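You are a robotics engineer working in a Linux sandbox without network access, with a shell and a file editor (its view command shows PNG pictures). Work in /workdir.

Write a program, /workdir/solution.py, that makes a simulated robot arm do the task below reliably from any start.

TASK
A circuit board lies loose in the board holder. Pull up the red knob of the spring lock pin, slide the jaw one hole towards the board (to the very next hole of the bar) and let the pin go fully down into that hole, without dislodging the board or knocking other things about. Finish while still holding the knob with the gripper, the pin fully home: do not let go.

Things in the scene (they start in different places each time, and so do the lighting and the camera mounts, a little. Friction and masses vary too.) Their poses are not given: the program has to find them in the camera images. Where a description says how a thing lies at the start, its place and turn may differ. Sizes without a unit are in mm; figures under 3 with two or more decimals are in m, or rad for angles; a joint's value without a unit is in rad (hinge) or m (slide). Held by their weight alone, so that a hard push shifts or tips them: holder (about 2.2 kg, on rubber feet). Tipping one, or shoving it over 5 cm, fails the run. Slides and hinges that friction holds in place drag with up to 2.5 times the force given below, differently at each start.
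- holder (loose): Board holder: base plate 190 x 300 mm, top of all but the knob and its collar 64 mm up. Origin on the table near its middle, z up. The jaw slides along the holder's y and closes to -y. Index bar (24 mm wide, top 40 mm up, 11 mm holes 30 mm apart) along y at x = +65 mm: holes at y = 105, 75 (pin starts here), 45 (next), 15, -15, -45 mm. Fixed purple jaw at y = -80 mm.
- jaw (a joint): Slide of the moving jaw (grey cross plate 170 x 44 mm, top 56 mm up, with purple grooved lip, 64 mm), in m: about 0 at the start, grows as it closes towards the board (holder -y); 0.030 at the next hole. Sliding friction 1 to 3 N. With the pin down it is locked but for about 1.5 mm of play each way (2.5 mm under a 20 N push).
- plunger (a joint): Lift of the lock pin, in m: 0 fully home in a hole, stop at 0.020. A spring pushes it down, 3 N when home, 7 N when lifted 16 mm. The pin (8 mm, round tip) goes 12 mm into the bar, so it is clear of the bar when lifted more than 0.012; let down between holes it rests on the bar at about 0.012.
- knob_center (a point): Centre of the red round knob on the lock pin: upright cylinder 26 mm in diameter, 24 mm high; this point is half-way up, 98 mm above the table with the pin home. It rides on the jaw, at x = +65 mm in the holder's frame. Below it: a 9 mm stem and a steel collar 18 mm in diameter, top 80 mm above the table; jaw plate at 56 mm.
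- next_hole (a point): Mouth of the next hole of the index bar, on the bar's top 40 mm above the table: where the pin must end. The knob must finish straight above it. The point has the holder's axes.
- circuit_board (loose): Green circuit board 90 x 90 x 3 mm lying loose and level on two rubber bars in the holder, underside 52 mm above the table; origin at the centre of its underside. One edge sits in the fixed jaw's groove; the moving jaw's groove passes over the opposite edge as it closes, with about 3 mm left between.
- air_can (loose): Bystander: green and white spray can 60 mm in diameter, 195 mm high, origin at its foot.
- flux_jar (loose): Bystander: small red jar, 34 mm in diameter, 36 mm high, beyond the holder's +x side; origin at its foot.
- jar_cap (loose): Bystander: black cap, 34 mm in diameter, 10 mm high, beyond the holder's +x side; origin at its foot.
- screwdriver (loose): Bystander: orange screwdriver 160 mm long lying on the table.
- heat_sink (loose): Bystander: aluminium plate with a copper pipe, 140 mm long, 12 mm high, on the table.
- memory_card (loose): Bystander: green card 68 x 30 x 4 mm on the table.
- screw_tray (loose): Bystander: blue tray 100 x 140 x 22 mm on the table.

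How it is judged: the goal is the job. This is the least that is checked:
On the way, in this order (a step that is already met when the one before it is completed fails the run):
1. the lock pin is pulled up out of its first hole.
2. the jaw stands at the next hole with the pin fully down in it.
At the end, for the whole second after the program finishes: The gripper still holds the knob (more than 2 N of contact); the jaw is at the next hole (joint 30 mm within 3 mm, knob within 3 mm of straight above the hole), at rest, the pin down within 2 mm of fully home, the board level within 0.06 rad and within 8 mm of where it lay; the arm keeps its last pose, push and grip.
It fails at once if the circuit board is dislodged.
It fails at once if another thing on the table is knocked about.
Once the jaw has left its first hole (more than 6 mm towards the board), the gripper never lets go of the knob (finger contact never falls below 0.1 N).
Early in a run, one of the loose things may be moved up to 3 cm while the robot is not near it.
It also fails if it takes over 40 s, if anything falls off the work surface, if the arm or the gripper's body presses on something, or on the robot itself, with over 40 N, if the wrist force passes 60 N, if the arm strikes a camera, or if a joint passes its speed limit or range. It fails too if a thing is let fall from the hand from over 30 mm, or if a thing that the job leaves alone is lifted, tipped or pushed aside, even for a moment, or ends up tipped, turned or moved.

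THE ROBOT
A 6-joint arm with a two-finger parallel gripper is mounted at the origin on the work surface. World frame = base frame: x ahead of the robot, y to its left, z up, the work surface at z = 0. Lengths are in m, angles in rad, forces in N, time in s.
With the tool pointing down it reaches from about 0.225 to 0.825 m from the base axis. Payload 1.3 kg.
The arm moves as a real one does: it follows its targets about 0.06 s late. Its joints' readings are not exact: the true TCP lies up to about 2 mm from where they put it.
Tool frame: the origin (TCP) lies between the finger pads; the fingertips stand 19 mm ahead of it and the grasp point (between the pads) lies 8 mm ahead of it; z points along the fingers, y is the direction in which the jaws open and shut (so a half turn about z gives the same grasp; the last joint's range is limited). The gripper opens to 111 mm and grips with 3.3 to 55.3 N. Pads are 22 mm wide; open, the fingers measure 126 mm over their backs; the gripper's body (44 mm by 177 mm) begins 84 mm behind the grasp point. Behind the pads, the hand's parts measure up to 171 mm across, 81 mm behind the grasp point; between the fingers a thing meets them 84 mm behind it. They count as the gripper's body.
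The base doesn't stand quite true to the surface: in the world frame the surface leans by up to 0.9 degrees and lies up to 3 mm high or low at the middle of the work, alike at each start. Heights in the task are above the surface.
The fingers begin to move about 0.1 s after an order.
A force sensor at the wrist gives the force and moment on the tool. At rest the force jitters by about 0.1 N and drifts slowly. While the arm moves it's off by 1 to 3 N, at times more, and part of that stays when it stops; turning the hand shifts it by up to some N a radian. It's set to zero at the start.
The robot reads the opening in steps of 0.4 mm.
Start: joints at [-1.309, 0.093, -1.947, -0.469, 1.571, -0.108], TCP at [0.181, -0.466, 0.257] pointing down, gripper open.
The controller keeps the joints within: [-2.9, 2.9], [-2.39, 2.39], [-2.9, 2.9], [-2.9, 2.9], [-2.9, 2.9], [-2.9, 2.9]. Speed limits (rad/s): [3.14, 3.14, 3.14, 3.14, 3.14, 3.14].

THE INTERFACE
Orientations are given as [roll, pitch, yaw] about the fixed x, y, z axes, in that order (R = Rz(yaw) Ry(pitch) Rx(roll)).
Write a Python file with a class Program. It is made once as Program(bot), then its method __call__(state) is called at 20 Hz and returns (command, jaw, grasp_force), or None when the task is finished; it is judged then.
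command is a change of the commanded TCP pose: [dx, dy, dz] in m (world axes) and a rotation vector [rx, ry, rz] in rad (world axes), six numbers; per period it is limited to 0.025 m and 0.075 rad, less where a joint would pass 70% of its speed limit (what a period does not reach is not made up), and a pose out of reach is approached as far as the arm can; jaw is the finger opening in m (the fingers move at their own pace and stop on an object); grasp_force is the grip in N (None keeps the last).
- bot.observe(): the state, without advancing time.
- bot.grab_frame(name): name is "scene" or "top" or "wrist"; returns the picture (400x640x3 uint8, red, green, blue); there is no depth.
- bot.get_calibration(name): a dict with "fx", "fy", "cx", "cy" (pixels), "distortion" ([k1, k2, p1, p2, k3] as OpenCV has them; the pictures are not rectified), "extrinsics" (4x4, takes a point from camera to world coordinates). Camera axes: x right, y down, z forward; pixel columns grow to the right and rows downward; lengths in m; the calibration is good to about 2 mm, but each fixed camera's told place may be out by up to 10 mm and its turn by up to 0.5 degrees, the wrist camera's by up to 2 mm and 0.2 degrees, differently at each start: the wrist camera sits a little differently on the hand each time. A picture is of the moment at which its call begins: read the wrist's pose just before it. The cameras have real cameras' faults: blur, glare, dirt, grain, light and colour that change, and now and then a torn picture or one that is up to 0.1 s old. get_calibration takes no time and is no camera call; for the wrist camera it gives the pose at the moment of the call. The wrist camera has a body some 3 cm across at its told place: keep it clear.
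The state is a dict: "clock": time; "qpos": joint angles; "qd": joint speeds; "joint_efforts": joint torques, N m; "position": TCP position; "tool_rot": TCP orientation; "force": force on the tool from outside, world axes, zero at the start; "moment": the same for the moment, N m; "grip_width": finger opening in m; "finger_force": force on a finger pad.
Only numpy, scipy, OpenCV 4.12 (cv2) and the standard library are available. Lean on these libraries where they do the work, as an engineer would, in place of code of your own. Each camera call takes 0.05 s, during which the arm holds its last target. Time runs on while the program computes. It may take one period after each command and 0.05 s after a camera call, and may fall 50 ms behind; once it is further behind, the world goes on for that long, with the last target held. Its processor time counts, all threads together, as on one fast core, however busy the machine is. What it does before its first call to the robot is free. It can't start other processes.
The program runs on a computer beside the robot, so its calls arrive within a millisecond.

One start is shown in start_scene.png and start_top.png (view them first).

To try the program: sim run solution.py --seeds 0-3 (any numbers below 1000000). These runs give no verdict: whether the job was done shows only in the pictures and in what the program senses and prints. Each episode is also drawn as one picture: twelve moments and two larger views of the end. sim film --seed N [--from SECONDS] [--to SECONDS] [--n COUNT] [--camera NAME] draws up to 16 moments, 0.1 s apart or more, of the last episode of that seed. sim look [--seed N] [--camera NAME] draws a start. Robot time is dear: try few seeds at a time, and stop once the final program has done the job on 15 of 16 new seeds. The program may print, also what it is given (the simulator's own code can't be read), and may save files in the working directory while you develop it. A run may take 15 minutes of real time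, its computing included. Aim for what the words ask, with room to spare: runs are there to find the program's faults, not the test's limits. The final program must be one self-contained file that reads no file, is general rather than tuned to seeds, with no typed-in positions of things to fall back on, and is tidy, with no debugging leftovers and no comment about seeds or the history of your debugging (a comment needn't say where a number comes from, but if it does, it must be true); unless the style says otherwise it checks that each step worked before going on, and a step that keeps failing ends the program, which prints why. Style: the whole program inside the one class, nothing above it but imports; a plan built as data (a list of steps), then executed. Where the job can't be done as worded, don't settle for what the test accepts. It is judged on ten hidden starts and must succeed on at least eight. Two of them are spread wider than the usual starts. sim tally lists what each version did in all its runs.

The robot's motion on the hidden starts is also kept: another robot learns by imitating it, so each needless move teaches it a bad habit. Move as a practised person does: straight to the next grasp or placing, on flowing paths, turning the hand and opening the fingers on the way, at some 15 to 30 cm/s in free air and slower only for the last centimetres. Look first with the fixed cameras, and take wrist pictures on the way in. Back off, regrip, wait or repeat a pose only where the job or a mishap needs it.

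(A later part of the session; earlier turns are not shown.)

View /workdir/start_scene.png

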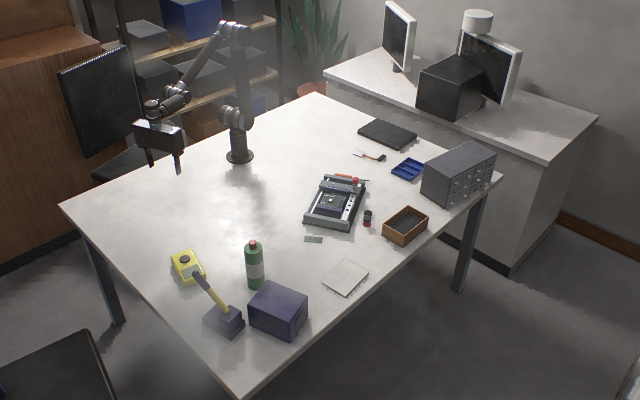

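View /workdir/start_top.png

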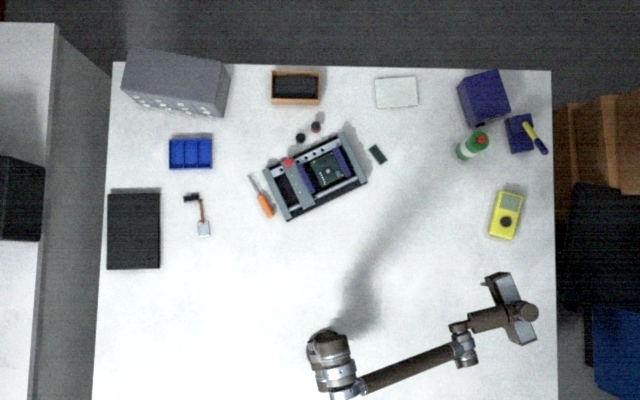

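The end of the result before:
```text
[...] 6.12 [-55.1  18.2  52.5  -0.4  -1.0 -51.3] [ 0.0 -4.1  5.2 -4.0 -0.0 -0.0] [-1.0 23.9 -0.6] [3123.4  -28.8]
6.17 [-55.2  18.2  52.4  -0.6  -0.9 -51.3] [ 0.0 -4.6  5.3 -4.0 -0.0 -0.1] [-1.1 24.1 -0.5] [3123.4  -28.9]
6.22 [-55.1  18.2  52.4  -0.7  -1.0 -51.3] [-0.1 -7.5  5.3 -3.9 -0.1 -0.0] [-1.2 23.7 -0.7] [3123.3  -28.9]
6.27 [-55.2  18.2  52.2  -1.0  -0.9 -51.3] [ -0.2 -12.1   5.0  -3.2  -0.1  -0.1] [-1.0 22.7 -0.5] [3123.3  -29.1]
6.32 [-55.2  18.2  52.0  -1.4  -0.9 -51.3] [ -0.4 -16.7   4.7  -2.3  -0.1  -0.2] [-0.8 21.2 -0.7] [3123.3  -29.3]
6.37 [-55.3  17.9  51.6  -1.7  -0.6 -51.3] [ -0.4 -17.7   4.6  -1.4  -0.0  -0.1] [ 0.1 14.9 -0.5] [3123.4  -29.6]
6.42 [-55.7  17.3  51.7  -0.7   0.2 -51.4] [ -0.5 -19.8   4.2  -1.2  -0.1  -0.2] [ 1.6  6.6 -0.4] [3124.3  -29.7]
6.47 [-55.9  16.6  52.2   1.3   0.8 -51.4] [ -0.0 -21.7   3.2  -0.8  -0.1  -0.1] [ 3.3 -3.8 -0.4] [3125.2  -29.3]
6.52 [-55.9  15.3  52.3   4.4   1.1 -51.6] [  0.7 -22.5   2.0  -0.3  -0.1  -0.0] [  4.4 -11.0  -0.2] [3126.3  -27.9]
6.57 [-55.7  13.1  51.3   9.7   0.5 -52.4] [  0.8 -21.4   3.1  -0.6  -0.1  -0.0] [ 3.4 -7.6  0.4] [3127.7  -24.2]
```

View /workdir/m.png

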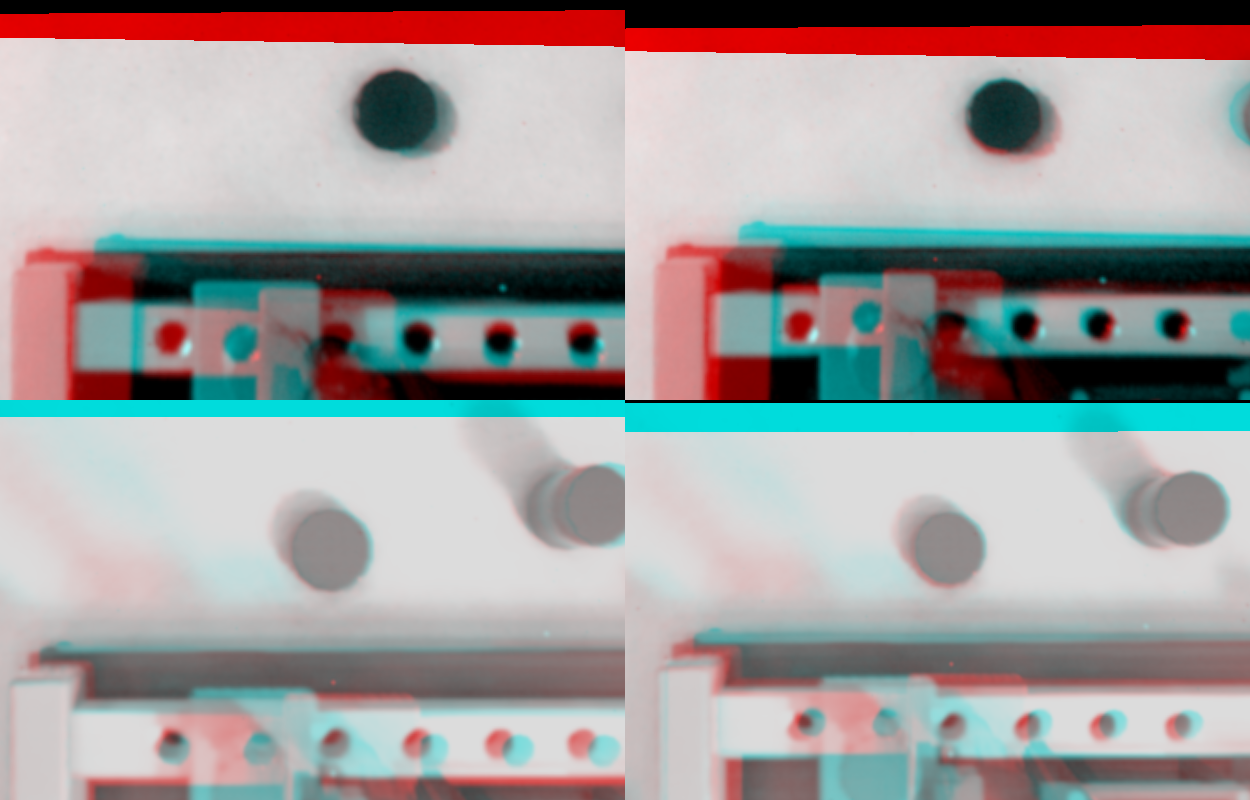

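```bash
cd /workdir; cat > kin.py <<'E'
import pickle,glob,numpy as np
from scipy.spatial.transform import Rotation as R
from scipy.optimize import least_squares
np.set_printoptions(precision=4,suppress=True,linewidth=200)
L=pickle.load(open('data/p1.pkl','rb'))[0]
for f in glob.glob('data/r_*'): L+=pickle.load(open(f,'rb'))['log']
Q=np.array([s['qpos'] for s in L]);P=np.array([s['position'] for s in L]);Rm=R.from_euler('xyz',[s['tool_rot'] for s in L])
# product of exponentials about the first sample
def fk(x,Q):
    T=np.tile(np.eye(3),(len(Q),1,1)); p=np.zeros((len(Q),3))
    for j in range(6):
        w=x[6*j:6*j+3]/np.linalg.norm(x[6*j:6*j+3]); c=x[6*j+3:6*j+6]
        r=R.from_rotvec(Q[:,j:j+1]*w).as_matrix(); p=p+np.einsum('nij,nj->ni',T,c-r@c); T=T@r
    return p+T@x[36:39],R.from_matrix(T)*R.from_rotvec(x[39:42])
print(Q[0],Q[-1],P[-1])
best=None
for s3 in (1,-1):
 for s4 in (1,-1):
  for s5 in(1,-1):
    q0=Q[-1]; c,s=np.cos(q0[0]),np.sin(q0[0]); y=np.array([-s,c,0]); r=np.array([c,s,0]); z=np.array([0,0,1.])
    x0=np.r_[z,0,0,0,y,.15*z,s3*y,.2*r+.55*z,s4*y,.5*r+.35*z,s5*r,P[-1]+.25*z,-z*(-1),P[-1],P[-1],Rm[-1].as_rotvec()]
    def res(x):
        p,r=fk(x,Q-q0); return np.r_[(p-P).ravel(),.3*(r*Rm.inv()).as_rotvec().ravel(),1e-5*(x-x0)]
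    o=least_squares(res,x0,max_nfev=60)
    if best is None or o.cost<best.cost: best=o
print(best.cost,np.abs(best.fun).max()); x=best.x
Z=R.from_euler('z',-q0[0])
for j in range(6): w=x[6*j:6*j+3]; print(Z.apply(w/np.linalg.norm(w)),Z.apply(x[6*j+3:6*j+6]))
print(Z.apply(x[36:39]))
print('zero config')
T=np.eye(3);p=np.zeros(3)
for j in range(6):
    w=x[6*j:6*j+3]/np.linalg.norm(x[6*j:6*j+3]); c=x[6*j+3:6*j+6]; W=T@w; C=p+T@c; print(W,C-W*(W@C))
    r=R.from_rotvec(-q0[j]*w).as_matrix(); p=p+T@(c-r@c); T=T@r
print(p+T@x[36:39]); print(T@R.from_rotvec(x[39:42]).as_matrix())
E
python3 kin.py
```

```text
[-1.3129  0.1039 -1.9539 -0.4595  1.5653 -0.1076] [-0.2698  0.4935 -1.9462 -0.8773  1.5736  0.3967] [ 0.566  -0.1002  0.1066]
2.6480057220003285e-10 1.4255718858222873e-05
[0. 0. 1.] [ 0.      0.     -0.0044]
[0. 1. 0.] [-0.     -0.1281  0.206 ]
[-0. -1.  0.] [ 0.1945 -0.0407  0.5677]
[0. 1. 0.] [ 0.4123 -0.0575  0.3101]
[ 1.     -0.      0.0084] [0.5776 0.0537 0.3115]
[ 0.0084  0.0028 -1.    ] [0.5723 0.0543 0.0961]
[0.5722 0.0543 0.1066]
zero config
[0. 0. 1.] [ 0.  0. -0.]
[0. 1. 0.] [-0.    -0.     0.206]
[-0. -1.  0.] [-0.      0.      0.6166]
[-0.  1. -0.] [-0.     0.     0.954]
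[-0. -0.  1.] [0.     0.0537 0.    ]
[-0. -1. -0.] [-0.     -0.      1.1121]
[-0.     -0.1512  1.1121]
[[-0. -1. -0.]
 [-0.  0. -1.]
 [ 1. -0. -0.]]
```

```bash
cd /workdir; cat > arm.py <<'E'
import numpy as np
from scipy.spatial.transform import Rotation as R
AX=np.array([[0,0,1],[0,1,0],[0,-1,0],[0,1,0],[0,0,1],[0,-1,0.]])
C=np.array([[0,0,0],[0,0,.206],[0,0,.6166],[0,0,.954],[0,.0537,0],[0,0,1.1121]])
M=np.array([[0,-1,0],[0,0,-1],[1,0,0.]]); TP=np.array([0,-.1512,1.1121])
def fk(q):
    T=np.eye(3);p=np.zeros(3);W=[];Cs=[]
    for w,c,a in zip(AX,C,q):
        W.append(T@w);Cs.append(p+T@c); r=R.from_rotvec(a*w).as_matrix(); p=p+T@(c-r@c);T=T@r
    p=p+T@TP; W=np.array(W)
    return p,T@M,np.vstack([np.cross(W,p-np.array(Cs)).T,W.T])
def ik(p,Rm,q):
    for _ in range(6):
        a,b,J=fk(q); q=q+np.linalg.solve(J,np.r_[p-a,R.from_matrix(Rm@b.T).as_rotvec()])
    return q
E
cat > j.py <<'E'
import pickle,numpy as np
from arm import *
np.set_printoptions(precision=1,suppress=True,linewidth=220,formatter={'float':lambda v:'%5.1f'%v})
def show(L,tg,t0,t1):
  prev=None
  for s in L:
    qt=ik(tg(s)[:3],R.from_euler('xyz',[np.pi,0,tg(s)[3]]).as_matrix(),s['qpos'])
    if prev is not None and t0<s['clock']<t1:
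        J=fk(s['qpos'])[2]; ext=J[:3].T@(s['force']-s.get('zero',s['force']))
        print('%.2f'%s['clock'],'dqt',((qt-prev)*1e3)[:5],'err',(prev-s['qpos'])*1e3,'v',s['qd'][:4]*50,'tau',(s['joint_efforts']+ext)[:5])
    prev=qt
L=[s for s in pickle.load(open('data/p1.pkl','rb'))[0] if 'cmd' in s]
show(L,lambda s:s['cmd']+(0,0,0,.0017),3.3,6)
print()
d=pickle.load(open('data/r_0.586_-0.073.pkl','rb'))
show(d['log'],lambda s:np.r_[s['target'],d['holder'][3]],3.7,6.5)
E
python3 j.py
```

```text
3.35 dqt [  0.0  -0.0  -0.0   0.0   0.0] err [ -1.2   1.4   0.7  -0.9  -0.1  -1.3] v [  0.1   0.1   0.2   0.0] tau [ -0.6  -5.4  12.2  -1.2  -0.1]
3.40 dqt [  0.0  -0.0   0.0   0.0  -0.0] err [ -1.2   1.3   0.5  -0.9  -0.1  -1.3] v [ -0.1   0.1   0.1   0.0] tau [ -0.8  -5.4  12.1  -1.1  -0.1]
3.45 dqt [ -0.0   0.0   0.0  -0.0   0.0] err [ -1.2   1.2   0.4  -0.9  -0.1  -1.3] v [  0.0   0.0   0.0  -0.1] tau [ -1.0  -5.4  12.2  -1.1  -0.1]
3.50 dqt [ -0.0   0.0   0.0  -0.0  -0.0] err [ -1.2   1.2   0.3  -0.9  -0.1  -1.3] v [  0.0   0.1   0.2   0.0] tau [ -1.2  -5.4  12.1  -1.2  -0.1]
3.55 dqt [ -0.1   3.0   1.3  -1.7   0.0] err [ -1.2   1.1   0.3  -0.9  -0.1  -1.3] v [ -0.1  -0.0   0.1   0.0] tau [ -1.4  -5.5  12.2  -1.2  -0.1]
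3.65 dqt [ -0.3   8.3   3.6  -4.7  -0.0] err [ -1.4   3.8   1.3  -2.6  -0.0  -1.4] v [  0.1   1.1   0.9  -0.3] tau [ -1.9  -4.7  12.2  -1.5  -0.1]
3.70 dqt [ -0.5  12.6   5.6  -7.0   0.0] err [ -1.8   9.4   3.0  -7.1  -0.0  -1.7] v [  0.1   4.9   2.9  -0.4] tau [ -1.8  -3.9  11.9  -2.7  -0.1]
3.75 dqt [ -0.6  15.8   7.3  -8.4   0.0] err [ -2.1  14.3   5.1 -11.4  -0.8  -2.3] v [ -0.7  10.4   4.2  -5.4] tau [ -2.0  -4.0  12.0  -3.1  -0.1]
3.80 dqt [ -0.7  17.9   8.7  -9.2  -0.0] err [ -1.9  17.7   7.3 -12.8  -1.7  -2.9] v [ -0.9  14.2   6.1  -8.1] tau [ -1.9  -4.6  12.1  -3.1  -0.1]
3.85 dqt [ -0.7  19.0   9.6  -9.4   0.0] err [ -1.5  19.9   8.9 -13.4  -0.8  -3.2] v [ -1.2  17.0   7.9  -9.0] tau [ -1.7  -5.0  12.0  -3.2  -0.1]
3.90 dqt [ -0.7  18.9  10.0  -8.9   0.0] err [ -1.2  21.0  10.0 -13.7  -0.7  -3.3] v [ -0.9  18.6   8.8  -9.0] tau [ -1.6  -5.4  12.0  -3.1  -0.1]
3.95 dqt [ -0.7  17.8   9.8  -8.0   0.0] err [ -1.0  20.9  10.8 -13.6  -0.7  -3.3] v [ -0.9  19.2   9.5  -9.0] tau [ -1.6  -6.0  12.0  -3.2  -0.1]
4.00 dqt [ -0.6  15.7   8.9  -6.8  -0.0] err [ -0.8  19.7  10.9 -12.9  -0.7  -3.3] v [ -0.9  18.7   9.8  -8.4] tau [ -1.6  -6.5  12.0  -3.2  -0.1]
4.05 dqt [ -0.4  12.5   7.3  -5.2   0.0] err [ -0.6  17.3  10.2 -11.7  -0.7  -3.2] v [ -0.8  17.2   9.2  -7.4] tau [ -1.6  -7.0  11.9  -3.2  -0.1]
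4.10 dqt [ -0.3   8.3   5.0  -3.3  -0.0] err [ -0.2  13.8   8.8 -10.1  -0.8  -3.0] v [ -0.8  14.6   8.0  -6.2] tau [ -1.6  -7.6  12.0  -3.2  -0.1]
4.15 dqt [ -0.1   3.0   1.8  -1.2   0.0] err [  0.4   9.2   6.6  -7.7  -0.8  -2.6] v [ -1.1  10.8   6.2  -4.8] tau [ -1.5  -8.2  12.0  -3.2  -0.2]
4.20 dqt [ -0.0  -0.0   0.0   0.0  -0.0] err [  1.5   3.7   3.5  -5.0  -0.6  -2.3] v [ -1.3   5.8   3.5  -2.8] tau [ -1.6  -8.6  11.9  -3.2  -0.1]
4.25 dqt [  0.0  -0.0  -0.0  -0.0   0.0] err [  2.9   0.2   1.2  -3.1  -0.4  -2.0] v [ -1.6   1.4   1.2  -1.3] tau [ -1.4  -8.3  12.0  -3.2  -0.1]
4.30 dqt [ -0.0   0.0   0.0   0.0   0.0] err [  4.5   0.1   0.5  -2.1  -0.2  -1.8] v [ -1.5  -0.6   0.6  -0.9] tau [ -1.1  -8.0  12.0  -3.2  -0.1]
4.35 dqt [  0.0   0.0   0.0   0.0  -0.0] err [  5.9   0.3  -0.3  -1.2  -0.1  -1.7] v [ -1.4   0.2   0.6  -0.5] tau [ -0.5  -8.6  11.5  -3.0  -0.2]
4.40 dqt [  0.0  -0.0  -0.0  -0.0   0.0] err [  7.1   0.2  -0.2  -1.3  -0.1  -1.6] v [ -1.1   0.0  -0.3   0.4] tau [  0.2  -9.0  11.6  -3.1  -0.1]
4.45 dqt [  0.0  -0.0   0.0   0.0   0.0] err [  8.2   0.1  -0.2  -1.4  -0.1  -1.6] v [ -0.9  -0.1   0.1  -0.1] tau [  1.1  -9.3  11.5  -3.1  -0.1]
4.50 dqt [  0.0   0.0   0.0   0.0  -0.0] err [  8.7   0.2  -0.4  -1.2   1.4  -1.5] v [  0.3   0.1   0.3  -0.3] tau [  2.0  -9.5  11.5  -3.1  -0.1]
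4.55 dqt [ -0.0  -0.0  -0.0   0.0  -0.0] err [  8.0   0.2  -0.2  -1.3   6.9  -1.5] v [  0.6   0.1  -0.2   0.3] tau [  1.7  -9.7  11.4  -3.2  -0.1]
4.60 dqt [  0.0  -0.0   0.0  -0.0   0.0] err [  7.3   0.1  -0.2  -1.3   9.8  -1.4] v [  0.8  -0.1   0.0   0.0] tau [  1.9  -9.9  11.4  -3.3  -0.1]
4.65 dqt [  0.0   0.0   0.0   0.0   0.0] err [  6.2   0.2  -0.3  -1.2  11.0  -1.4] v [  1.1   0.0   0.2  -0.5] tau [  1.8 -10.2  11.3  -3.2  -0.1]
4.70 dqt [ -0.0   1.2  -1.6  -2.8  -0.0] err [  5.1   0.1  -0.3  -0.8  10.2  -1.4] v [  1.2   0.0  -0.1   0.2] tau [  1.7 -10.5  11.3  -3.1  -0.1]
4.80 dqt [  0.0   3.5  -4.4  -7.8   0.0] err [  3.0   1.4  -1.8  -3.2   8.2  -1.3] v [  0.9   0.1  -0.2  -1.6] tau [  1.7  -9.2  10.3  -3.2   0.0]
4.85 dqt [  0.0   5.3  -6.5 -11.8   0.0] err [  2.2   4.7  -6.1  -7.9   7.3  -1.3] v [  0.7   0.4   0.0  -5.5] tau [  1.7  -7.0   7.8  -3.3   0.1]
4.90 dqt [ -0.0   6.9  -8.0 -14.8   0.0] err [  1.5   8.1 -12.9 -10.9   5.8  -1.3] v [  0.6   3.2  -0.9 -12.7] tau [  1.6  -6.1   4.9  -2.8   0.1]
4.95 dqt [  0.0   8.0  -8.8 -16.8  -0.0] err [  1.1  11.0 -16.9 -13.4   3.8  -1.3] v [  0.5   5.6  -6.8 -12.4] tau [  1.8  -5.3   4.5  -2.7   0.1]
5.00 dqt [ -0.0   8.7  -9.1 -17.8   0.0] err [  0.6  11.7 -16.9 -17.3   3.0  -1.3] v [  0.2   8.3 -10.6 -13.5] tau [  1.6  -6.4   5.2  -3.0   0.1]
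5.05 dqt [  0.0   9.0  -8.8 -17.8   0.0] err [  0.4  11.6 -15.3 -20.4   2.5  -1.3] v [  0.1   8.9 -10.2 -16.4] tau [  1.6  -7.6   5.9  -3.3   0.2]
5.10 dqt [  0.0   8.7  -8.1 -16.8  -0.0] err [  0.3  11.7 -14.6 -20.7   2.6  -1.3] v [  0.1   8.8  -8.9 -18.0] tau [  1.7  -7.4   5.7  -3.2   0.1]
5.15 dqt [ -0.0   7.8  -6.9 -14.7   0.0] err [  0.2  11.5 -14.0 -19.5   2.6  -1.3] v [  0.1   8.9  -8.5 -17.3] tau [  1.7  -7.3   5.4  -3.1   0.2]
5.20 dqt [ -0.0   6.4  -5.4 -11.7  -0.0] err [  0.2  10.5 -12.7 -18.0   2.6  -1.3] v [ -0.0   8.6  -7.8 -15.3] tau [  1.7  -7.7   5.5  -3.2   0.1]
5.25 dqt [ -0.0   4.3  -3.5  -7.8   0.0] err [  0.2   8.8 -10.7 -15.2   2.5  -1.3] v [ -0.0   7.4  -6.9 -13.3] tau [  1.8  -8.0   5.6  -3.3   0.1]
5.30 dqt [  0.0   1.6  -1.3  -2.8  -0.0] err [  0.2   6.5  -8.0 -11.2   2.0  -1.3] v [  0.0   5.7  -5.4  -9.9] tau [  1.7  -8.2   5.6  -3.2   0.1]
5.35 dqt [  0.0   0.0  -0.0  -0.0   0.0] err [  0.2   3.4  -4.6  -6.3   1.5  -1.3] v [  0.0   3.4  -3.5  -5.3] tau [  1.7  -8.6   5.8  -3.3   0.1]
5.40 dqt [ -0.0  -0.0   0.0   0.0  -0.0] err [  0.2   1.3  -2.1  -2.6   1.3  -1.3] v [  0.0   0.9  -1.3  -2.3] tau [  1.7  -8.5   5.8  -3.3   0.1]
5.45 dqt [ -0.0   0.0   0.0   0.0   0.0] err [  0.2   1.2  -1.6  -1.0   1.0  -1.3] v [  0.1  -0.4   0.1  -1.3] tau [  1.7  -8.0   5.5  -3.1   0.1]
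5.50 dqt [  0.0   0.0   0.0   0.0   0.0] err [  0.1   1.4  -1.8   0.0   0.8  -1.3] v [ -0.0   0.1   0.1  -0.4] tau [  1.6  -8.2   5.1  -3.0   0.1]
5.55 dqt [ -0.0  -0.0  -0.0  -0.0   0.0] err [  0.2   1.2  -1.5  -0.2   0.7  -1.3] v [ -0.0   0.2  -0.4   0.4] tau [  1.6  -8.3   5.2  -3.1   0.1]
5.60 dqt [ -0.0  -0.0  -0.0  -0.0   0.0] err [  0.2   1.3  -0.9  -0.2   0.6  -1.3] v [  0.0  -0.2  -0.5   0.1] tau [  1.6  -8.2   5.4  -3.0   0.1]
5.65 dqt [  0.0   0.0   0.0   0.0  -0.0] err [  0.1   1.2  -0.6  -0.1   0.3  -1.3] v [ -0.0   0.1  -0.3  -0.1] tau [  1.5  -8.2   5.3  -3.0   0.0]
5.70 dqt [ -0.0  -0.0  -0.0  -0.0   0.0] err [  0.2   1.3  -0.3  -0.2   0.4  -1.3] v [ -0.1   0.1  -0.2   0.0] tau [  1.5  -8.2   5.4  -2.9   0.1]
5.75 dqt [  0.0   0.0   0.0   0.0   0.0] err [  0.2   1.3  -0.1  -0.2   0.4  -1.3] v [  0.1   0.0  -0.2  -0.0] tau [  1.5  -8.1   5.3  -2.9   0.2]
5.80 dqt [ -0.0   0.0   0.0  -0.0   0.0] err [  0.2   1.3   0.0  -0.1   0.3  -1.3] v [ -0.0   0.0  -0.1  -0.0] tau [  1.5  -8.1   5.3  -2.8   0.1]
5.85 dqt [  0.0   1.3  -1.1  -2.4  -0.0] err [  0.2   1.3   0.1  -0.2   0.4  -1.3] v [  0.0  -0.0  -0.1   0.0] tau [  1.4  -8.1   5.3  -2.8   0.1]
5.95 dqt [ -0.0   3.6  -2.9  -6.5   0.0] err [  0.2   2.6  -0.7  -2.5   0.1  -1.3] v [ -0.1  -0.1  -0.5  -0.2] tau [  1.4  -6.2   5.1  -3.2   0.1]

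3.73 dqt [  0.0   4.3  -1.9  -6.1   0.0] err [  1.0   6.6  -2.0  -8.7   0.7   4.7] v [  0.3   5.5  -2.5  -7.7] tau [  1.4  -8.2   4.3  -3.0   0.0]
3.77 dqt [  0.0   3.1  -1.3  -4.4   0.0] err [  0.8   5.6  -1.4  -7.4   0.6   4.7] v [  0.2   4.9  -2.2  -6.7] tau [  1.3  -8.7   4.7  -3.2  -0.0]
3.83 dqt [  0.0   1.8  -0.8  -2.6   0.0] err [  0.6   4.3  -0.7  -5.8   0.5   4.7] v [  0.1   3.8  -1.8  -5.2] tau [  1.5  -8.8   5.0  -3.3   0.0]
3.88 dqt [  0.0   0.8  -0.4  -1.2  -0.0] err [  0.5   3.0  -0.1  -4.0   0.4   4.7] v [  0.1   2.6  -1.1  -3.7] tau [  1.6  -8.8   4.7  -3.2   0.1]
3.92 dqt [  0.0   0.0   0.0  -0.0   0.0] err [  0.4   1.9   0.4  -2.3   0.3   4.7] v [  0.1   1.3  -0.5  -2.2] tau [  1.7  -8.5   4.4  -3.1   0.1]
3.98 dqt [ -0.0  -0.0  -0.0  -0.0   0.0] err [  0.4   1.1   0.7  -0.8   0.3   4.7] v [  0.0   0.4  -0.1  -0.8] tau [  1.6  -8.6   4.4  -3.1   0.1]
4.03 dqt [  0.0  -0.0   0.0   0.0   0.0] err [  0.2   1.0   0.7  -0.3  -0.1   4.3] v [  0.2   0.0   0.0  -0.1] tau [  1.6  -8.4   4.4  -3.1   0.1]
4.08 dqt [ -0.0  -3.4   1.4   4.9   0.0] err [  0.2   1.0   0.7  -0.3  -0.1   4.3] v [ -0.1  -0.0   0.1   0.3] tau [  1.7  -8.7   4.5  -3.1   0.1]
4.12 dqt [ -0.0  -4.8   2.1   6.8  -0.0] err [  0.2  -2.5   2.1   4.5  -0.0   4.2] v [  0.0  -0.1  -0.0   0.1] tau [  1.6 -13.1   5.2  -2.1   0.0]
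4.17 dqt [  0.0  -5.3   2.4   7.6   0.0] err [  0.2  -7.2   4.0  10.8  -0.1   4.3] v [ -0.1  -0.0   1.2   2.7] tau [  1.5 -20.9   6.9  -1.1   0.1]
4.22 dqt [ -0.1  -5.0   3.4   8.4   0.0] err [  0.4 -12.2   5.3  15.2  -0.7   4.3] v [ -0.6  -0.9   1.1   3.7] tau [  1.1 -23.1  10.2  -1.3  -0.0]
4.28 dqt [ -0.1  -4.7   3.7   8.4   0.0] err [  1.6 -14.3   7.1  15.5  -2.5   5.7] v [ -1.9  -4.4   1.1   9.4] tau [  1.1 -23.4  10.1  -1.3   0.1]
4.33 dqt [ -0.1  -4.4   3.5   7.8   0.0] err [  3.5 -14.8   9.2  14.7  -6.1   8.1] v [ -1.9  -3.8   2.4   8.8] tau [  1.4 -22.4   9.6  -1.0   0.2]
4.38 dqt [ -0.0  -3.8   3.2   7.0  -0.0] err [  5.2 -15.2  10.0  13.9  -9.1   9.9] v [ -1.3  -3.9   2.6   7.9] tau [  1.6 -22.2   9.4  -0.8   0.2]
4.42 dqt [ -0.1  -3.2   3.0   6.1   0.0] err [  4.9 -15.4  10.3  13.0  -8.3  10.0] v [  1.1  -3.5   2.8   7.4] tau [  1.2 -22.3   9.5  -0.9   0.1]
4.47 dqt [ -0.0  -2.5   2.7   5.2   0.0] err [  4.5 -15.1  10.5  11.8  -7.3   9.7] v [ -0.2  -3.6   2.6   7.2] tau [  1.6 -22.3   9.9  -1.0   0.2]
4.53 dqt [ -0.0  -1.9   2.4   4.3  -0.0] err [  4.6 -14.4  10.8  10.4  -7.9   9.8] v [  0.0  -2.6   2.2   6.0] tau [  1.5 -22.1   9.9  -1.0   0.2]
4.58 dqt [ -0.0  -1.4   2.1   3.5   0.0] err [  4.6 -14.1  11.0   9.1  -7.7   9.8] v [ -0.1  -2.0   2.0   5.2] tau [  1.3 -22.3   9.9  -0.9   0.1]
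4.62 dqt [ -0.1  -1.0   1.9   2.9   0.0] err [  4.6 -13.8  11.2   7.8  -7.9   9.7] v [  0.0  -1.4   1.8   4.3] tau [  1.1 -22.5  10.1  -1.0   0.0]
4.67 dqt [ -0.1  -0.8   1.6   2.4   0.0] err [  4.5 -13.6  11.4   6.8  -7.8   9.7] v [ -0.0  -1.1   1.5   3.6] tau [  1.0 -22.4  10.0  -0.9   0.0]
4.72 dqt [ -2.9  -2.3  -1.7   0.7   0.0] err [  4.4 -13.5  11.6   5.9  -8.0   9.6] v [ -0.0  -0.8   1.2   2.9] tau [  1.1 -22.6  10.1  -0.9   0.1]
4.78 dqt [ -4.0  -2.8  -3.0  -0.1  -0.0] err [  1.5 -15.0   9.1   4.4  -8.0   6.7] v [ -0.1  -1.1  -0.0   0.7] tau [ -1.5 -23.0  10.0  -0.9   0.0]
4.83 dqt [ -4.5  -2.8  -3.5  -0.7   0.0] err [ -2.2 -16.1   6.1   3.5  -8.8   3.2] v [ -0.7  -2.4  -0.2   0.7] tau [ -2.0 -22.8   8.0  -0.9   0.1]
4.88 dqt [ -4.7  -2.6  -3.9  -1.3   0.0] err [ -6.2 -16.4   2.9   2.0  -9.7  -0.7] v [ -0.1  -2.6  -0.4   0.7] tau [ -1.9 -22.6   5.6  -0.9   0.1]
4.92 dqt [ -4.8  -2.3  -4.2  -1.9  -0.0] err [-11.0 -16.5  -0.6   0.5  -9.0  -5.6] v [  0.3  -2.6  -1.2  -1.3] tau [ -1.7 -22.9   4.4  -1.3   0.2]
4.97 dqt [ -4.8  -1.9  -4.3  -2.4   0.0] err [-15.3 -16.0  -3.2  -0.6 -10.3  -9.6] v [ -2.6  -2.9  -2.6  -0.2] tau [ -3.2 -22.4   4.3  -2.1   0.3]
5.03 dqt [ -4.8  -1.8  -4.5  -2.7  -0.0] err [-16.2 -15.3  -3.8  -3.7 -13.1  -9.8] v [ -4.3  -2.0  -4.7   0.6] tau [ -2.2 -21.9   4.3  -2.7   0.3]
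5.08 dqt [ -4.9  -1.9  -4.4  -2.5   0.0] err [-15.9 -15.5  -3.4  -6.2 -11.7  -9.8] v [ -5.6  -1.6  -5.0  -1.9] tau [ -2.1 -22.3   4.2  -2.9  -0.0]
5.12 dqt [ -4.8  -2.2  -4.5  -2.3   0.0] err [-15.8 -15.7  -3.1  -6.5 -11.9  -9.8] v [ -4.3  -1.9  -4.7  -2.6] tau [ -1.9 -22.3   3.7  -2.6   0.1]
5.17 dqt [ -4.8  -2.2  -4.3  -2.1  -0.0] err [-16.1 -15.8  -3.1  -6.3 -12.9  -9.4] v [ -4.7  -2.5  -4.6  -2.5] tau [ -2.8 -22.7   4.3  -2.9  -0.2]
5.22 dqt [ -4.3  -1.9  -3.7  -1.9   0.0] err [-16.2 -15.0  -2.7  -6.5 -13.1  -9.1] v [ -4.9  -3.0  -4.7  -1.9] tau [ -2.5 -22.6   4.7  -3.2  -0.2]
5.28 dqt [ -3.5  -1.5  -3.2  -1.7   0.0] err [-15.4 -13.7  -1.7  -6.7 -13.0  -7.5] v [ -5.2  -3.7  -4.7  -1.1] tau [ -2.4 -22.7   4.4  -3.1  -0.2]
5.33 dqt [ -2.6  -1.0  -2.5  -1.6  -0.0] err [-13.7 -11.3  -0.3  -7.5 -12.2  -5.5] v [ -5.0  -3.7  -4.4  -0.7] tau [ -1.8 -21.7   3.8  -2.9  -0.0]
5.38 dqt [ -1.7  -0.4  -1.9  -1.5   0.0] err [-11.7  -8.9   1.3  -8.2 -11.6  -3.4] v [ -4.2  -3.1  -3.7  -0.8] tau [ -1.7 -22.3   4.0  -3.2  -0.1]
5.42 dqt [ -0.9   2.9  -3.0  -5.9   0.0] err [ -9.7  -6.5   2.7  -8.7 -11.1  -1.5] v [ -3.2  -2.4  -2.9  -1.0] tau [ -1.8 -22.0   3.7  -3.2  -0.1]
5.47 dqt [ -0.2   4.2  -3.4  -7.6   0.0] err [ -7.9  -1.8   2.5 -12.5 -10.7   0.1] v [ -2.0  -0.7  -2.9  -4.5] tau [ -2.1 -21.4   3.8  -3.3  -0.1]
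5.53 dqt [  0.2   5.0  -3.1  -8.1  -0.0] err [ -6.3   2.0   1.7 -14.1  -9.6   0.6] v [ -1.9   0.5  -2.8  -7.0] tau [ -2.3 -16.1   4.1  -3.5  -0.2]
5.58 dqt [  0.6   5.4  -2.9  -8.3   0.0] err [ -4.5   7.4   1.7 -15.1  -7.9   1.2] v [ -1.0  -0.4  -3.1  -7.9] tau [ -1.8  -9.2   3.9  -3.4  -0.2]
5.62 dqt [  0.9   5.6  -2.8  -8.4  -0.0] err [ -3.3  12.3   1.6 -15.1  -5.8   1.8] v [ -0.5   1.6  -2.6  -8.5] tau [ -2.0  -6.1   3.6  -3.3  -0.1]
5.67 dqt [  1.0   5.8  -2.5  -8.3   0.0] err [ -1.9  14.8   1.3 -14.9  -4.5   2.5] v [ -0.4   4.2  -2.5  -8.5] tau [ -1.8  -6.9   4.2  -3.6  -0.2]
5.72 dqt [  1.1   5.9  -2.4  -8.3   0.0] err [ -1.0  16.0   1.5 -14.9  -3.9   3.5] v [  0.5   5.2  -2.8  -8.3] tau [ -1.9  -7.0   4.4  -3.8  -0.3]
5.78 dqt [  1.1   5.7  -2.3  -8.0  -0.0] err [  0.0  16.3   1.7 -15.1  -3.6   4.5] v [ -0.4   5.7  -2.6  -8.0] tau [ -1.0  -7.2   4.0  -3.7  -0.2]
5.83 dqt [  0.6   4.7  -2.7  -7.3   0.0] err [  1.2  16.5   1.9 -15.2  -3.5   4.8] v [  0.3   5.4  -2.4  -7.9] tau [ -0.2  -7.3   4.0  -3.7  -0.2]
5.88 dqt [  0.4   3.7  -2.6  -6.2   0.0] err [  1.7  15.9   1.8 -14.7  -3.4   4.8] v [ -0.4   5.0  -2.5  -7.7] tau [  0.1  -7.8   4.2  -3.8  -0.2]
5.92 dqt [  0.3   2.8  -2.3  -5.1   0.0] err [  2.1  15.0   1.7 -13.4  -3.3   4.7] v [  0.2   3.9  -2.3  -7.1] tau [  0.2  -8.2   4.4  -3.9  -0.2]
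5.97 dqt [  0.3   2.0  -2.1  -4.1  -0.0] err [  2.5  14.3   1.6 -11.9  -3.4   4.7] v [ -0.2   3.1  -2.1  -6.1] tau [  0.1  -7.9   4.2  -3.8  -0.3]
6.03 dqt [  0.3   1.4  -1.9  -3.3   0.0] err [  2.7  13.6   1.5 -10.3  -3.2   4.7] v [  0.1   2.3  -1.8  -5.2] tau [  0.6  -7.9   3.9  -3.6  -0.1]
6.08 dqt [  0.3   0.9  -1.8  -2.7   0.0] err [  3.1  13.1   1.3  -9.0  -3.3   4.8] v [ -0.1   1.6  -1.6  -4.2] tau [  0.8  -7.7   3.8  -3.6  -0.0]
6.12 dqt [  0.4   0.6  -2.0  -2.6   0.0] err [  3.2  13.7   1.1  -7.8  -2.9   4.9] v [  0.2   0.4  -1.3  -3.8] tau [  1.0  -7.9   3.9  -3.5  -0.0]
6.17 dqt [  0.0  -0.0   0.0   0.0  -0.0] err [  3.6  14.2   0.5  -7.1  -2.9   5.0] v [ -0.1  -0.0  -1.4  -3.0] tau [  1.2  -8.2   3.9  -3.6  -0.1]
6.22 dqt [  0.0  -0.0  -0.0   0.0   0.0] err [  3.5  14.2   1.6  -4.6  -2.7   4.8] v [  0.2  -0.0  -0.6  -1.3] tau [  1.0  -8.2   3.9  -3.5  -0.2]
6.28 dqt [ -0.0   0.0   0.0  -0.0  -0.0] err [  3.6  14.3   1.9  -4.0  -2.8   4.7] v [ -0.2  -0.0  -0.1  -0.2] tau [  1.0  -8.6   3.9  -3.6  -0.1]
6.33 dqt [  0.0  -0.0   0.0   0.0   0.0] err [  3.5  14.2   1.9  -3.9  -2.7   4.7] v [  0.1   0.0   0.0  -0.1] tau [  0.9  -8.7   3.9  -3.6  -0.1]
6.38 dqt [  0.0  -0.0  -0.0  -0.0   0.0] err [  3.6  14.2   1.9  -3.9  -2.9   4.7] v [ -0.0   0.0   0.0   0.0] tau [  1.0  -8.6   3.9  -3.7  -0.1]
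6.42 dqt [ -0.0   0.0   0.0   0.0   0.0] err [  3.5  14.2   1.9  -3.9  -2.7   4.7] v [  0.0  -0.0   0.0   0.0] tau [  1.0  -8.6   3.8  -3.5  -0.1]
6.47 dqt [  0.0   0.0   0.0   0.0   0.0] err [  3.6  14.2   1.9  -3.9  -2.8   4.7] v [  0.0  -0.1  -0.0  -0.0] tau [  1.1  -8.7   3.9  -3.6  -0.1]
```

```bash
cd /workdir; cat > j2.py <<'E'
import pickle,glob,numpy as np
from arm import *
np.set_printoptions(precision=2,suppress=True,linewidth=220)
for f in glob.glob('data/r_*'):
    d=pickle.load(open(f,'rb')); L=d['log']; i0=[s['step'][:4] for s in L].index('pull')
    Rt=R.from_euler('xyz',[np.pi,0,d['holder'][3]]).as_matrix()
    qt=np.array([ik(s['target'],Rt,s['qpos']) for s in L[i0-3:-3]]); L=L[i0-3:-3]
    q,qd,tau=[np.array([s[k] for s in L]) for k in('qpos','qd','joint_efforts')]
    ext=np.array([fk(s['qpos'])[2][:3].T@(s['force']-s['zero']) for s in L])
    for j in range(6):
        k=np.arange(4,len(L))
        X=np.c_[qt[k-1,j]-q[k,j],qt[k-1,j]-qt[k-2,j],qt[k-2,j]-qt[k-3,j],qd[k,j],k*0+1]
        c=np.linalg.lstsq(X,tau[k,j],rcond=None)[0]; n=(tau+ext)[:,j]
        print(j+1,c,'rms %.2f'%np.std(X@c-tau[k,j]),'fric +',np.median(n[qd[:,j]>.03]).round(2),'-',np.median(n[qd[:,j]<-.03]).round(2),'t0',tau[3,j].round(2))
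E
python3 j2.py 2>/dev/null
```

```text
1 [-189.64  503.59  659.78   19.04    1.8 ] rms 1.42 fric + 1.25 - -1.77 t0 -1.65
2 [ 1102.62 -1626.67   664.58   -18.96   -18.92] rms 2.79 fric + -7.38 - -21.99 t0 -7.87
3 [  220.15 -1488.16   933.86    58.72     8.72] rms 2.28 fric + 10.86 - 4.41 t0 4.18
4 [ 98.47 -20.5    5.78   6.94  -3.12] rms 0.74 fric + -1.25 - -3.68 t0 -2.91
5 [75.54  0.   -0.    2.12  0.25] rms 0.48 fric + 0.2 - 0.13 t0 0.16
6 [  13.83 -169.36  168.25    2.08   -0.03] rms 0.17 fric + 0.36 - -0.11 t0 0.17
1 [ 435.54 -365.33 -431.15  -19.95   -2.03] rms 1.17 fric + nan - -2.11 t0 1.68
2 [  672.35 -1507.58  1075.04   -12.99   -18.29] rms 1.17 fric + -7.5 - -22.3 t0 -8.96
3 [ 393.87 -162.45  152.25  -12.69    6.4 ] rms 0.60 fric + 9.87 - 4.14 t0 4.69
4 [ 514.96 -564.33 -190.38    5.68   -2.73] rms 0.54 fric + -1.01 - -3.55 t0 -3.17
5 [-31.93  -0.     0.     5.56  -0.67] rms 0.33 fric + 0.17 - -0.0 t0 0.09
6 [  8.19 -14.63  35.29  -0.11  -0.01] rms 0.08 fric + nan - -0.15 t0 0.13
```

```bash
cd /workdir; mkdir -p old; mv data/r_* old/; cat solution.py - > probe2.py <<'F'


import pickle
_Base = Program
class Program(_Base):
    def __init__(s, bot):
        super().__init__(bot); s.log=[]; s.plan=s.plan[:1]+[('a',s.free,1,None)]+s.plan[1:2]+[('b',s.contact,1,None)]; s.tag=''
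    def ramp(s,d,n,w):
        p=s.target
        for i in range(1,n+w+1): yield s.command(p+np.array(d)*min(1,i/n)/1e3)
    def free(s):
        p=s.target; e=np.array([.56,-.06,.22]); y=s.target_yaw
        for i in range(1,61): yield s.command(p+(e-p)*s.ease(i/50),y+(s.hand_yaw()-y)*s.ease(i/50))
        s.tag='free'
        for d,n,w in [((0,0,-15),10,14),((0,0,15),20,16),((0,0,-15),20,16),((0,0,16),6,20),((0,0,-16),6,20),((0,-30,0),20,16),((0,30,0),20,16),((0,0,4),1,16),((0,0,-9),1,16)]:
            yield from s.ramp(d,n,w)
        s.tag=''
        yield from s.ramp((0,0,35),10,0)
    def contact(s):
        s.tag='con'
        for d,n,w in [((0,0,0),1,6),((0,0,4),4,24),((0,0,10),25,20),((0,0,-10),25,20),((0,0,-4),4,20)]:
            yield from s.ramp(d,n,w)
    def __call__(s,st):
        r=super().__call__(st)
        s.log.append(dict(st,tag=s.tag,target=s.target.copy(),yaw=s.target_yaw,zero=s.force_zero.copy()))
        if r is None: pickle.dump(s.log,open('data/p2.pkl','wb'))
        return r
F
sim run probe2.py --seeds 0; cat > j3.py <<'E'
import pickle,numpy as np,cv2
from arm import *
L=pickle.load(open('data/p2.pkl','rb'))
qt=np.array([ik(s['target'],R.from_euler('xyz',[np.pi,0,s['yaw']]).as_matrix(),s['qpos']) for s in L])
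q,tau,t=[np.array([s[k] for s in L]) for k in('qpos','joint_efforts','clock')]
ext=np.array([fk(s['qpos'])[2][:3].T@(s['force']-s['zero']) for s in L])
for tag in('free','con'):
    k=np.array([i for i,s in enumerate(L) if s['tag']==tag]); im=np.full((1250,1800,3),255,'u1')
    for j in range(5):
        y0=125+250*j; X=((t[k]-t[k[0]])/(t[k[-1]]-t[k[0]])*1790)
        for v in range(-20,21,10): cv2.line(im,(0,y0-v*5),(1800,y0-v*5),(220,)*3 if v else (120,)*3)
        for u in X[::10]: cv2.line(im,(int(u),y0-100),(int(u),y0+100),(235,)*3)
        m=np.median(qt[k,j]); sc=[20,8,16,40,80][j]
        for v,c in (((qt[k-1,j]-m)*2500,(200,200,200)),((q[k,j]-m)*2500,(0,0,0)),((qt[k-1,j]-q[k,j])*5000,(0,0,255)),((tau[k,j]-(tau[k,j].max()+tau[k,j].min())/2)*sc,(255,0,0)),(ext[k,j]*sc,(0,160,0))):
            cv2.polylines(im,[np.c_[X,y0-v].astype('i4')],False,c,1,cv2.LINE_AA)
    cv2.imwrite(tag+'.png',im)
E
python3 j3.py
```

View /workdir/free.png

View /workdir/con.png

```text
seed 0: ran (26.92 s, 0.07 s of it while the program computed)
  peaks (forces smoothed over 0.04 s; joint_speed as a share of its limit): {'wrist_N': 9.87, 'joint_speed': 0.24}
  printed:
    Done: the pin is home in the next hole and the knob is still held.
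seed 0 drawn, picture: /workdir/pics/film_7_0.png
1 run
```

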